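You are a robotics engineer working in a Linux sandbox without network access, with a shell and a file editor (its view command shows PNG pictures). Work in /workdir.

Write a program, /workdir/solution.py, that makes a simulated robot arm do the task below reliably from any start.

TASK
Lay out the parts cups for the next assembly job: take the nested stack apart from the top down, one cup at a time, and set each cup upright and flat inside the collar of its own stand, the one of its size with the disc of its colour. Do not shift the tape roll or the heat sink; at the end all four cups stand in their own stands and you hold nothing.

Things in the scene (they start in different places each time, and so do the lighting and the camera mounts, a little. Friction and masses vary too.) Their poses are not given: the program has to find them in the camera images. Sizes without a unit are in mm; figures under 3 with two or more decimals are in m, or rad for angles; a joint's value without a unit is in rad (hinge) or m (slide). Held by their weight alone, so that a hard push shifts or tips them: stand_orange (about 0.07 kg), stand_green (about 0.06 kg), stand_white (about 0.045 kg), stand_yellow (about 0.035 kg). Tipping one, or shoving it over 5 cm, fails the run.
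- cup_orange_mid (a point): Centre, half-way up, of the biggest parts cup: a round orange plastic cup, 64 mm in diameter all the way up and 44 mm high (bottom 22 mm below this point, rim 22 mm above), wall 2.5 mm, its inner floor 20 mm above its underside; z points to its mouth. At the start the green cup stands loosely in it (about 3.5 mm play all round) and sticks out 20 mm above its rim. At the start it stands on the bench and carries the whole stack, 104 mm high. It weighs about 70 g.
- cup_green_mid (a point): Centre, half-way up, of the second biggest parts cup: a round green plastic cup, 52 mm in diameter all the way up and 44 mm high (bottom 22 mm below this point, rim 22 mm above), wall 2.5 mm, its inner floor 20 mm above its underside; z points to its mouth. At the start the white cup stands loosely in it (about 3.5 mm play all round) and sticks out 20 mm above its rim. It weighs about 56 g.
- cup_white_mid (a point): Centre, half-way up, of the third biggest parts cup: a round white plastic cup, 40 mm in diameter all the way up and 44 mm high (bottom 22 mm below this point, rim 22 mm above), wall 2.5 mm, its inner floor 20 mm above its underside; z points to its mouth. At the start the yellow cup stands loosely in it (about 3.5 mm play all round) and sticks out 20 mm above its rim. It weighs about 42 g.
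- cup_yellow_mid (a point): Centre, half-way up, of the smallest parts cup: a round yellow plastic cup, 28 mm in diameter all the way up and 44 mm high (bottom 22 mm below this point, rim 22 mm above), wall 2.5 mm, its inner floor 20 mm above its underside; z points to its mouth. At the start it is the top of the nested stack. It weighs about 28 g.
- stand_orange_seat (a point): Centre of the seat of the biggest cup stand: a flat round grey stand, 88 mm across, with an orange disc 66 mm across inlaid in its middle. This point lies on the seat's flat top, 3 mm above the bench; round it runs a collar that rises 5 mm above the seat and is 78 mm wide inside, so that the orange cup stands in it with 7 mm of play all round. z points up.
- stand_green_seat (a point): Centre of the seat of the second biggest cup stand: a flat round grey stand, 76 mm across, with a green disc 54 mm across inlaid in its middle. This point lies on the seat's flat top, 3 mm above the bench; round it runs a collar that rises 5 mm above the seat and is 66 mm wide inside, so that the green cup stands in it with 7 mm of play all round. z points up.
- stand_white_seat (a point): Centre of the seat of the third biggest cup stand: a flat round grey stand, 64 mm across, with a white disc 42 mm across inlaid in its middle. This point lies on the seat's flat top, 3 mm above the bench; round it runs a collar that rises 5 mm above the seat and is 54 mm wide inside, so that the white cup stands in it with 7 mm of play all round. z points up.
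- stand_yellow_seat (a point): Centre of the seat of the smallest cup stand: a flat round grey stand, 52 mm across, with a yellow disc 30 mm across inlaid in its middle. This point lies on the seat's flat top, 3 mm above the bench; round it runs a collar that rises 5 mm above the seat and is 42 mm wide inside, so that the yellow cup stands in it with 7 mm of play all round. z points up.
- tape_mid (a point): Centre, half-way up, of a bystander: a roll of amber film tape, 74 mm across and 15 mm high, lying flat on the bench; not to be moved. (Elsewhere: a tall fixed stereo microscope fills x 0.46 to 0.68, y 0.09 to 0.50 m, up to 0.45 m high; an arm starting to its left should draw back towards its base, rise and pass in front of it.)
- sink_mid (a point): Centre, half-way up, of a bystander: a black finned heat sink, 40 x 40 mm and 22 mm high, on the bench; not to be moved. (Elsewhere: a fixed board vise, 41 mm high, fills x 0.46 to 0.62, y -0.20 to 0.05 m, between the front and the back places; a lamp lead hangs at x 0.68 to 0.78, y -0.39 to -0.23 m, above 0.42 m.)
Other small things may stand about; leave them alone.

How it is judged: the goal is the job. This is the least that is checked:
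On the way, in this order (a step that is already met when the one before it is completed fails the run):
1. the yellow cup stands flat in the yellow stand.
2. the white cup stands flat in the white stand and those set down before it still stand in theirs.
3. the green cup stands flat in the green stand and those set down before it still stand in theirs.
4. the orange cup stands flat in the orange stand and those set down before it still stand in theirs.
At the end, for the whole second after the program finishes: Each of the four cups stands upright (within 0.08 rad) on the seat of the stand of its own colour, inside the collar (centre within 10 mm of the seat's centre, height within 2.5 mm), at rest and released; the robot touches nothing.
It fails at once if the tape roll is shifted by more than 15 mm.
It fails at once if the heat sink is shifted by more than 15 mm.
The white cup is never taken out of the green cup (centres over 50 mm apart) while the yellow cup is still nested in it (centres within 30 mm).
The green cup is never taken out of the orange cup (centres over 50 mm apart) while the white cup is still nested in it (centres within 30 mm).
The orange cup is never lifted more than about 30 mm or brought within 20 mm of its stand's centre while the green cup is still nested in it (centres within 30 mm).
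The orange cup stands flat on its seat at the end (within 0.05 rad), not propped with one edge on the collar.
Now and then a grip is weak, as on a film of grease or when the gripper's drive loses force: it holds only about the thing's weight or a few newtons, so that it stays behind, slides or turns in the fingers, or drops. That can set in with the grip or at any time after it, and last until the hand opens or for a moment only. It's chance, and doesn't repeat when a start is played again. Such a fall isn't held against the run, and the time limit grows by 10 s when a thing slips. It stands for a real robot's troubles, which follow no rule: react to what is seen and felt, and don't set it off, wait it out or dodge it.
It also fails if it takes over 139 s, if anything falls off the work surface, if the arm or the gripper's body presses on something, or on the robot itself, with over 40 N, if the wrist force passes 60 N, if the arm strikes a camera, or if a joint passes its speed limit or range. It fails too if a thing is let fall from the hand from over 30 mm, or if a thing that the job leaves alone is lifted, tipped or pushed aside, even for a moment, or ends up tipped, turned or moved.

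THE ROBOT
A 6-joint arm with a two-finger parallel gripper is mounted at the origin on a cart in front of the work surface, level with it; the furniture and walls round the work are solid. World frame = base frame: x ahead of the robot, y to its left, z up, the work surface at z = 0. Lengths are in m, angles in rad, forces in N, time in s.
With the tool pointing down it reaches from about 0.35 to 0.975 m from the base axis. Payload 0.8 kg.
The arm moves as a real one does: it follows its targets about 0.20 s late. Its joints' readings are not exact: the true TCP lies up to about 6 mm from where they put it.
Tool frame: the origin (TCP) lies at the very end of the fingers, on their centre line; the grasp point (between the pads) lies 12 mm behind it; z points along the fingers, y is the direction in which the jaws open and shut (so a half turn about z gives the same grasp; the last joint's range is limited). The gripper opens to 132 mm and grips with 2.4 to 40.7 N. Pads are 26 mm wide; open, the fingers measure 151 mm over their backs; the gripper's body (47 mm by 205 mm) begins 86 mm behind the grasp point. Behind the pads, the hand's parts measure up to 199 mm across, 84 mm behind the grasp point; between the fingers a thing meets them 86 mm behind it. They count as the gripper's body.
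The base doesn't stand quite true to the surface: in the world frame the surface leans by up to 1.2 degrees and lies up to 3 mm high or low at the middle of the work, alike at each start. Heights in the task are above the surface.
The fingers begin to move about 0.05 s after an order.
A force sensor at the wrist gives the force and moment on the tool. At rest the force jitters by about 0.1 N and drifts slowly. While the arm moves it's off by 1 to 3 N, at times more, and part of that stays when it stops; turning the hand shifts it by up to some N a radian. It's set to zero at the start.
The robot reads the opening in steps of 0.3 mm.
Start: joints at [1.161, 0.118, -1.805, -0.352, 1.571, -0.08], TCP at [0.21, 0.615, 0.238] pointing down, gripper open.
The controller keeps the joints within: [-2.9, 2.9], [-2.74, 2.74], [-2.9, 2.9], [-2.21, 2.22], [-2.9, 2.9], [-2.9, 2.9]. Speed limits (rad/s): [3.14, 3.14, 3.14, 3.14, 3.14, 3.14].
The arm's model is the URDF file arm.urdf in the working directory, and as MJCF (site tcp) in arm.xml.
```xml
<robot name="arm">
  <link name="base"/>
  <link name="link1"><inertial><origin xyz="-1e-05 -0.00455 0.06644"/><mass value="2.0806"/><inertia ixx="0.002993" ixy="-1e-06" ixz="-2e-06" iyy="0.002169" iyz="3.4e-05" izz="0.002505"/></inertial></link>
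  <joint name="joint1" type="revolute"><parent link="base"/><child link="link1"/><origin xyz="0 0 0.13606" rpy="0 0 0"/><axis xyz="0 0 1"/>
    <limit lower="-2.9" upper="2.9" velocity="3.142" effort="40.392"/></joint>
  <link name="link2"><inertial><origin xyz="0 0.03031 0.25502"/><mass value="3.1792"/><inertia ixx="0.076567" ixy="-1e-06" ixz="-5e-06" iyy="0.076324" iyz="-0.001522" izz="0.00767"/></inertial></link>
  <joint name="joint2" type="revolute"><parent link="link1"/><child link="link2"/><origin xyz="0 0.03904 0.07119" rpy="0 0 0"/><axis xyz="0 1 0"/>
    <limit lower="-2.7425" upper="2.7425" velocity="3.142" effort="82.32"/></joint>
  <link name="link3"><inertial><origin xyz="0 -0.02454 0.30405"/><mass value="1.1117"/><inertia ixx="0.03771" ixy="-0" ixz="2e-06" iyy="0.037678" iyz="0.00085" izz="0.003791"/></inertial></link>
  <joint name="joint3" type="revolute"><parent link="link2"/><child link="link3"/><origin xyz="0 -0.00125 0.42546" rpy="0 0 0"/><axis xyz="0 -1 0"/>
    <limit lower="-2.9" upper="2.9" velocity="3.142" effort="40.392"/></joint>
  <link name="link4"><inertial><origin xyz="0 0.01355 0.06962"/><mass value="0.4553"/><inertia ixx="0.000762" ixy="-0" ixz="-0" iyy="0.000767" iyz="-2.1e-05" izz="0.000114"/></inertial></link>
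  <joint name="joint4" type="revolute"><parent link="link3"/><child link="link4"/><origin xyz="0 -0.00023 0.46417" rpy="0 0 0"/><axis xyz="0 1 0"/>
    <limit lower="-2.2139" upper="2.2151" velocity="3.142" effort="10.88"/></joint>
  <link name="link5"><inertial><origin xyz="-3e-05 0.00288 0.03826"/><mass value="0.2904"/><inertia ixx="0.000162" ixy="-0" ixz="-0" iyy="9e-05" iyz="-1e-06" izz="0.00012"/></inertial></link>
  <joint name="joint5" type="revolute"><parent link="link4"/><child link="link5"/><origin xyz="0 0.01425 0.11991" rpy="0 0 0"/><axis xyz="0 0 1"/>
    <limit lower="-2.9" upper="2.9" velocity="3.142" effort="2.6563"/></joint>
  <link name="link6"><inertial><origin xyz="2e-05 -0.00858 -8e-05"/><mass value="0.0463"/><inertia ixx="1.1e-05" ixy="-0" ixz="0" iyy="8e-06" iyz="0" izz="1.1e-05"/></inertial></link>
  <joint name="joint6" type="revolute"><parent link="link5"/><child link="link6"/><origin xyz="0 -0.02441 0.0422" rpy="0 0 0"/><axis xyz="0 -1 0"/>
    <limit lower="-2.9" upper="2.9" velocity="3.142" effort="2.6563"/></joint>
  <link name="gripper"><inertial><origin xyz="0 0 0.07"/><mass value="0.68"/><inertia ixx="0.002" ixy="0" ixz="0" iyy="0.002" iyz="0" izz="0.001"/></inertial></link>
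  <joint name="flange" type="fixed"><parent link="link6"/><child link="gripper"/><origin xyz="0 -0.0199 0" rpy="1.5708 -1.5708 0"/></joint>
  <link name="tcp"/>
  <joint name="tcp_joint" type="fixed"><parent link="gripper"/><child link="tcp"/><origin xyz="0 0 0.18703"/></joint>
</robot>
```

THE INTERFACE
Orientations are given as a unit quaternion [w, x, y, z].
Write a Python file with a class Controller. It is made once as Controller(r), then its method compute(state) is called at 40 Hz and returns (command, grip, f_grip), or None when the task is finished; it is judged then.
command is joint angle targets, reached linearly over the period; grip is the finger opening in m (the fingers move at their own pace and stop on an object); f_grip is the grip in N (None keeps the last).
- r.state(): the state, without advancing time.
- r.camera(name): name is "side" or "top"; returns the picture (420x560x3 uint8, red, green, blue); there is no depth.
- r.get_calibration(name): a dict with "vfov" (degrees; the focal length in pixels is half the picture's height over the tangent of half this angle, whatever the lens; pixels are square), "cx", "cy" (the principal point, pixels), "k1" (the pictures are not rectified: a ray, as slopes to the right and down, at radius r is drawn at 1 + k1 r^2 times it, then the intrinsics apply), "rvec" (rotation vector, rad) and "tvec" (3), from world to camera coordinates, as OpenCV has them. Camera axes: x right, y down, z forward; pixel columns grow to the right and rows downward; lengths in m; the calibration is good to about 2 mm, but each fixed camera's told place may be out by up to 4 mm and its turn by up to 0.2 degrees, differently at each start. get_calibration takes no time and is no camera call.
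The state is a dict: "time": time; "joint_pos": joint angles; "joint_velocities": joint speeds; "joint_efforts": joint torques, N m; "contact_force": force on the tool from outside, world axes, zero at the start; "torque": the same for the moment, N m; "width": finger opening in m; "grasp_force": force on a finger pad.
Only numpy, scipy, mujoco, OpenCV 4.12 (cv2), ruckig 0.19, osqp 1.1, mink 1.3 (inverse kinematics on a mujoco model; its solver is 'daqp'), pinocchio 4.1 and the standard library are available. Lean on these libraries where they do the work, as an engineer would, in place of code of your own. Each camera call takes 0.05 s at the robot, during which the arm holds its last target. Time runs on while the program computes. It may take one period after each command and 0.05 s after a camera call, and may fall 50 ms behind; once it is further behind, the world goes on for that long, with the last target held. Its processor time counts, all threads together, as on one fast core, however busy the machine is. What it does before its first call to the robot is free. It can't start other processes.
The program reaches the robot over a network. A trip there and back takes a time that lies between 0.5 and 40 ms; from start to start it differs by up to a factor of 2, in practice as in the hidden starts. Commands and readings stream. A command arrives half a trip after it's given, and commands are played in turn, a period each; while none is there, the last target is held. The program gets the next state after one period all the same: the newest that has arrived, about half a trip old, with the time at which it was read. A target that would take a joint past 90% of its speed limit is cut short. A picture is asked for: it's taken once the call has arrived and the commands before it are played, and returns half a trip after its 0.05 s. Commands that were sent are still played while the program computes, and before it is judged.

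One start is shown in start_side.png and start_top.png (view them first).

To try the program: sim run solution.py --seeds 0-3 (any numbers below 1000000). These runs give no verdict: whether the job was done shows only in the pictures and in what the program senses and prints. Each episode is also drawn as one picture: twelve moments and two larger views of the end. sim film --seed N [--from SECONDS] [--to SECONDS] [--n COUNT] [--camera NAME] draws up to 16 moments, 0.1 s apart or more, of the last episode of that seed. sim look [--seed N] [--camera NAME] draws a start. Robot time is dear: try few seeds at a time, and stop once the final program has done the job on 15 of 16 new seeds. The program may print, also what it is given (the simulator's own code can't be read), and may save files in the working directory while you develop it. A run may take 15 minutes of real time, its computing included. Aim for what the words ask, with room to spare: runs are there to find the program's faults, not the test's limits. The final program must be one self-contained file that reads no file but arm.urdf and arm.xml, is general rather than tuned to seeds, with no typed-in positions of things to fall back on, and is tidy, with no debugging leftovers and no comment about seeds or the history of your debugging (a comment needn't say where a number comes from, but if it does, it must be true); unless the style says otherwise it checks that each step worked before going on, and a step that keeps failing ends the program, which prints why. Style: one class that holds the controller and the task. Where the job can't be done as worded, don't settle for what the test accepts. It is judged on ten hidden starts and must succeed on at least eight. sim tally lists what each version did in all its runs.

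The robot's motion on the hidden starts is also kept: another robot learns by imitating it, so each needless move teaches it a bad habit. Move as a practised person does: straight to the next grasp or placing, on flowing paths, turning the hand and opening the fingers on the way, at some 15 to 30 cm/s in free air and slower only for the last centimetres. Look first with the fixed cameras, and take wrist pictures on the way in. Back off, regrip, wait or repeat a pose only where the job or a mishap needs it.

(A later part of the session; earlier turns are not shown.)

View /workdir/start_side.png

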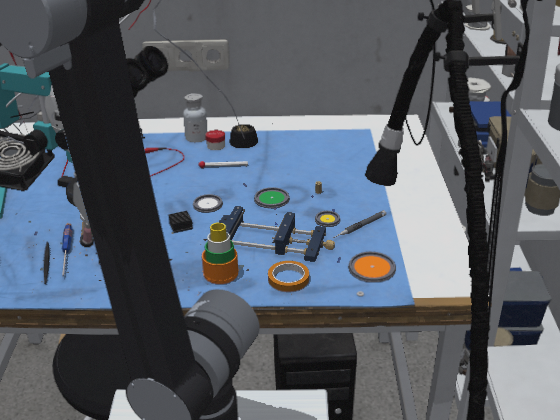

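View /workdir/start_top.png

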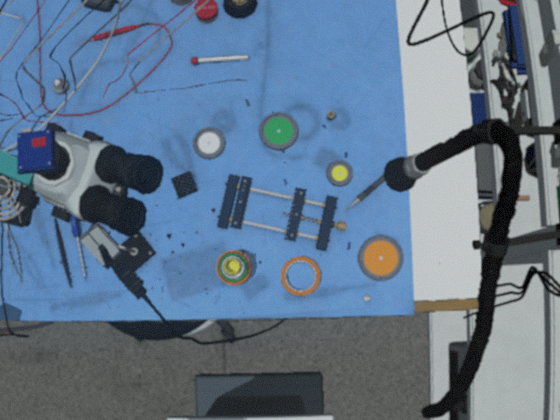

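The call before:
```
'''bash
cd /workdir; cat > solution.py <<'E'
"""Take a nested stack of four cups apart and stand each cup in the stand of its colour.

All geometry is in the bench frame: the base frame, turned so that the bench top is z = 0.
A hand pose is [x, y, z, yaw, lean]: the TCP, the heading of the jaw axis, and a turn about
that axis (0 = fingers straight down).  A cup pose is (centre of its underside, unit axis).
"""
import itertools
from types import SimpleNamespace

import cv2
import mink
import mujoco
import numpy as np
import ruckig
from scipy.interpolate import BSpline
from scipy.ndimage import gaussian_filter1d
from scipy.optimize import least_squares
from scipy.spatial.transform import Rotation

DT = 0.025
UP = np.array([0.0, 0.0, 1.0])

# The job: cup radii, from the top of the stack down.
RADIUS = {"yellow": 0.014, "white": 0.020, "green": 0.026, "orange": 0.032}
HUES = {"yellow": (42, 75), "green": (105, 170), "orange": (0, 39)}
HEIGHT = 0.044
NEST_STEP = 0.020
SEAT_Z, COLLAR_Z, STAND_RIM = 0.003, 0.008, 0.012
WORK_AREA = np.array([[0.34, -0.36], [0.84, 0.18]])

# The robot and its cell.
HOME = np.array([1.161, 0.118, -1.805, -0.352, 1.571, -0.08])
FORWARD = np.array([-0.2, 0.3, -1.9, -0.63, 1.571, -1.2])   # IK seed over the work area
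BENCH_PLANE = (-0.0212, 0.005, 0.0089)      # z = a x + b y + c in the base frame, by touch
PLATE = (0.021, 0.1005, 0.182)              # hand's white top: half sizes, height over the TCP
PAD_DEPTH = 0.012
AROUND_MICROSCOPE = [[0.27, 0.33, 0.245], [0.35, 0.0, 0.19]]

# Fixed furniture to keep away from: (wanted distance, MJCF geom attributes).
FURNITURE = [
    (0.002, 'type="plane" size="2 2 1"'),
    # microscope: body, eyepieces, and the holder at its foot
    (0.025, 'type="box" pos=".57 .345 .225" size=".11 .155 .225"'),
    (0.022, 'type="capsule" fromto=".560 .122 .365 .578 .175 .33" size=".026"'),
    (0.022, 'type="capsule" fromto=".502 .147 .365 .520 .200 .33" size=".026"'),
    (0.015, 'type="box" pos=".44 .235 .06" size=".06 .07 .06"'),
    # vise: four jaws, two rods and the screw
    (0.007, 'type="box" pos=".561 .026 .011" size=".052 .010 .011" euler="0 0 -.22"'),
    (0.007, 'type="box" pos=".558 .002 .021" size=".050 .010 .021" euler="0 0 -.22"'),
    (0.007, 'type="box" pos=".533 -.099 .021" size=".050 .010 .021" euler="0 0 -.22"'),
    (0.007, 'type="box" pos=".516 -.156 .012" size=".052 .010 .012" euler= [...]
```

View /workdir/b.png

```text
0.18 [[-1.0, -0.3], [0.1, 0.2], [-0.7, 0.7], [1.0, 0.2]] [0.81, 0.7, 0.85, 0.73] [[-0.3, 0.8], [-0.1, -0.1], [-0.4, 0.5]]
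    [([0.37, -0.224], 0.006, 0.023), ([0.41, -0.103], 0.039, 0.023), ([0.491, -0.115], 0.022, 0.075), ([0.511, -0.035], 0.045, 0.023), ([0.554, -0.131], 0.022, 0.075), ([0.574, -0.05], 0.046, 0.023), ([0.588, 0.111], 0.024, 0.075), ([0.833, 0.174], 0.006, 0.026)]
0.19 [[-0.2, -0.1], [-2.1, -0.4], [-1.3, -0.7], [0.5, 0.8]] [0.8, 0.69, 0.86, 0.73] [[1.4, -0.3], [1.3, 0.0], [0.1, 0.5]]
    [([0.341, 0.073], 0.015, 0.06), ([0.375, -0.228], 0.005, 0.022), ([0.413, -0.125], 0.038, 0.023), ([0.605, 0.113], 0.025, 0.023), ([0.594, 0.008], 0.006, 0.023), ([0.728, -0.174], 0.009, 0.036), ([0.785, -0.178], 0.022, 0.075)]
0.19 [[-0.7, -0.1], [2.2, 1.1], [0.8, -0.3], [-1.3, -0.3]] [0.68, 0.83, 0.72, 0.83] [[-0.6, -0.9], [-0.9, -1.1], [-0.5, -1.3]]
    [([0.341, -0.109], 0.031, 0.023), ([0.341, 0.153], 0.009, 0.036), ([0.376, -0.228], 0.006, 0.023), ([0.416, -0.123], 0.039, 0.023), ([0.604, 0.116], 0.026, 0.023), ([0.73, -0.173], 0.009, 0.034), ([0.785, -0.179], 0.022, 0.075)]
0.19 [[0.8, -1.5], [-0.1, 1.0], [-0.7, -0.1], [-0.1, 0.0]] [0.79, 0.74, 0.74, 0.85] [[-2.7, -0.0], [-4.0, 0.7], [-2.3, 0.2]]
    [([0.403, -0.12], 0.038, 0.023), ([0.372, -0.232], 0.005, 0.02), ([0.597, 0.106], 0.025, 0.023)]
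0.19 [[-1.7, 1.5], [-1.1, 0.2], [2.7, -0.1], [1.4, -1.3]] [0.81, 0.78, 0.83, 0.68] [[-5.3, 3.5], [-5.3, 2.1], [-2.8, 1.0]]
    [([0.402, -0.125], 0.038, 0.023), ([0.372, -0.228], 0.006, 0.023), ([0.512, -0.083], 0.029, 0.023), ([0.582, 0.121], 0.025, 0.023), ([0.725, -0.173], 0.009, 0.034), ([0.78, -0.178], 0.023, 0.075)]
0.18 [[0.5, -1.6], [-0.4, 1.7], [-1.0, 0.3], [-0.4, 0.1]] [0.63, 0.65, 0.57, 0.72] [[-1.6, 2.0], [-1.5, 1.1], [-1.8, 0.2]]
    [([0.368, -0.227], 0.005, 0.022), ([0.416, -0.119], 0.038, 0.023), ([0.581, 0.122], 0.023, 0.075), ([0.72, -0.173], 0.009, 0.034), ([0.775, -0.179], 0.022, 0.075), ([0.837, 0.089], 0.007, 0.028)]
0.19 [[0.5, -0.8], [-1.4, 1.2], [0.7, -0.0], [0.8, -0.8]] [0.71, 0.62, 0.69, 0.59] [[-3.0, 0.4], [-2.6, 0.9], [-1.7, 0.0]]
    [([0.374, -0.231], 0.005, 0.022), ([0.41, -0.12], 0.038, 0.023), ([0.602, 0.113], 0.023, 0.075), ([0.728, -0.174], 0.007, 0.029), ([0.784, -0.18], 0.023, 0.075)]
0.18 [[-0.7, 0.5], [0.7, -0.1], [-0.9, -1.0], [0.8, 0.3]] [0.49, 0.42, 0.59, 0.68] [[-3.0, 0.4], [-1.1, 0.3], [-1.7, 0.9]]
    [([0.341, 0.002], 0.008, 0.032), ([0.375, -0.228], 0.005, 0.021), ([0.416, -0.129], 0.038, 0.023), ([0.576, -0.236], 0.028, 0.023), ([0.601, 0.109], 0.025, 0.023), ([0.728, -0.172], 0.009, 0.036)]
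0.17 [[-1.1, 0.5], [1.3, -0.1], [0.3, -0.2], [-0.3, 0.0]] [0.72, 0.71, 0.72, 0.77] [[-3.1, -2.8], [-1.8, -1.3], [-1.1, -1.5]]
    [([0.371, -0.229], 0.006, 0.023), ([0.406, -0.122], 0.038, 0.023), ([0.508, -0.047], 0.041, 0.023), ([0.58, 0.127], 0.025, 0.023), ([0.725, -0.175], 0.009, 0.034), ([0.782, -0.18], 0.023, 0.075)]
0.15 [[-1.0, 1.0], [1.2, -1.0], [-0.6, 0.6], [-1.1, 0.3]] [0.66, 0.71, 0.73, 0.77] [[-3.0, 1.7], [-2.8, 1.8], [-1.4, 1.7]]
    [([0.408, -0.132], 0.039, 0.023), ([0.378, -0.227], 0.005, 0.022), ([0.588, 0.111], 0.025, 0.023), ([0.73, -0.172], 0.009, 0.036), ([0.787, -0.176], 0.024, 0.075)]
0.15 [[-0.6, 0.2], [-0.3, -0.6], [-0.2, 0.1], [2.5, 0.4]] [0.76, 0.73, 0.69, 0.83] [[-2.5, -2.4], [-5.5, -2.5], [-2.4, -1.6]]
    [([0.373, -0.226], 0.005, 0.021), ([0.404, -0.128], 0.038, 0.023), ([0.59, 0.123], 0.022, 0.075), ([0.726, -0.171], 0.009, 0.034)]
0.15 [[-0.1, 0.2], [0.4, 0.3], [0.5, -1.1], [-0.6, -0.3]] [0.59, 0.57, 0.55, 0.68] [[-1.0, -1.1], [0.3, -1.0], [-0.1, -0.5]]
    [([0.395, -0.116], 0.038, 0.023), ([0.367, -0.23], 0.005, 0.022), ([0.488, -0.121], 0.022, 0.075), ([0.509, -0.04], 0.046, 0.023), ([0.55, -0.137], 0.021, 0.075), ([0.571, -0.056], 0.046, 0.023), ([0.578, 0.104], 0.024, 0.023), ([0.72, -0.174], 0.009, 0.035), ([0.837, 0.072], 0.024, 0.023)]
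```

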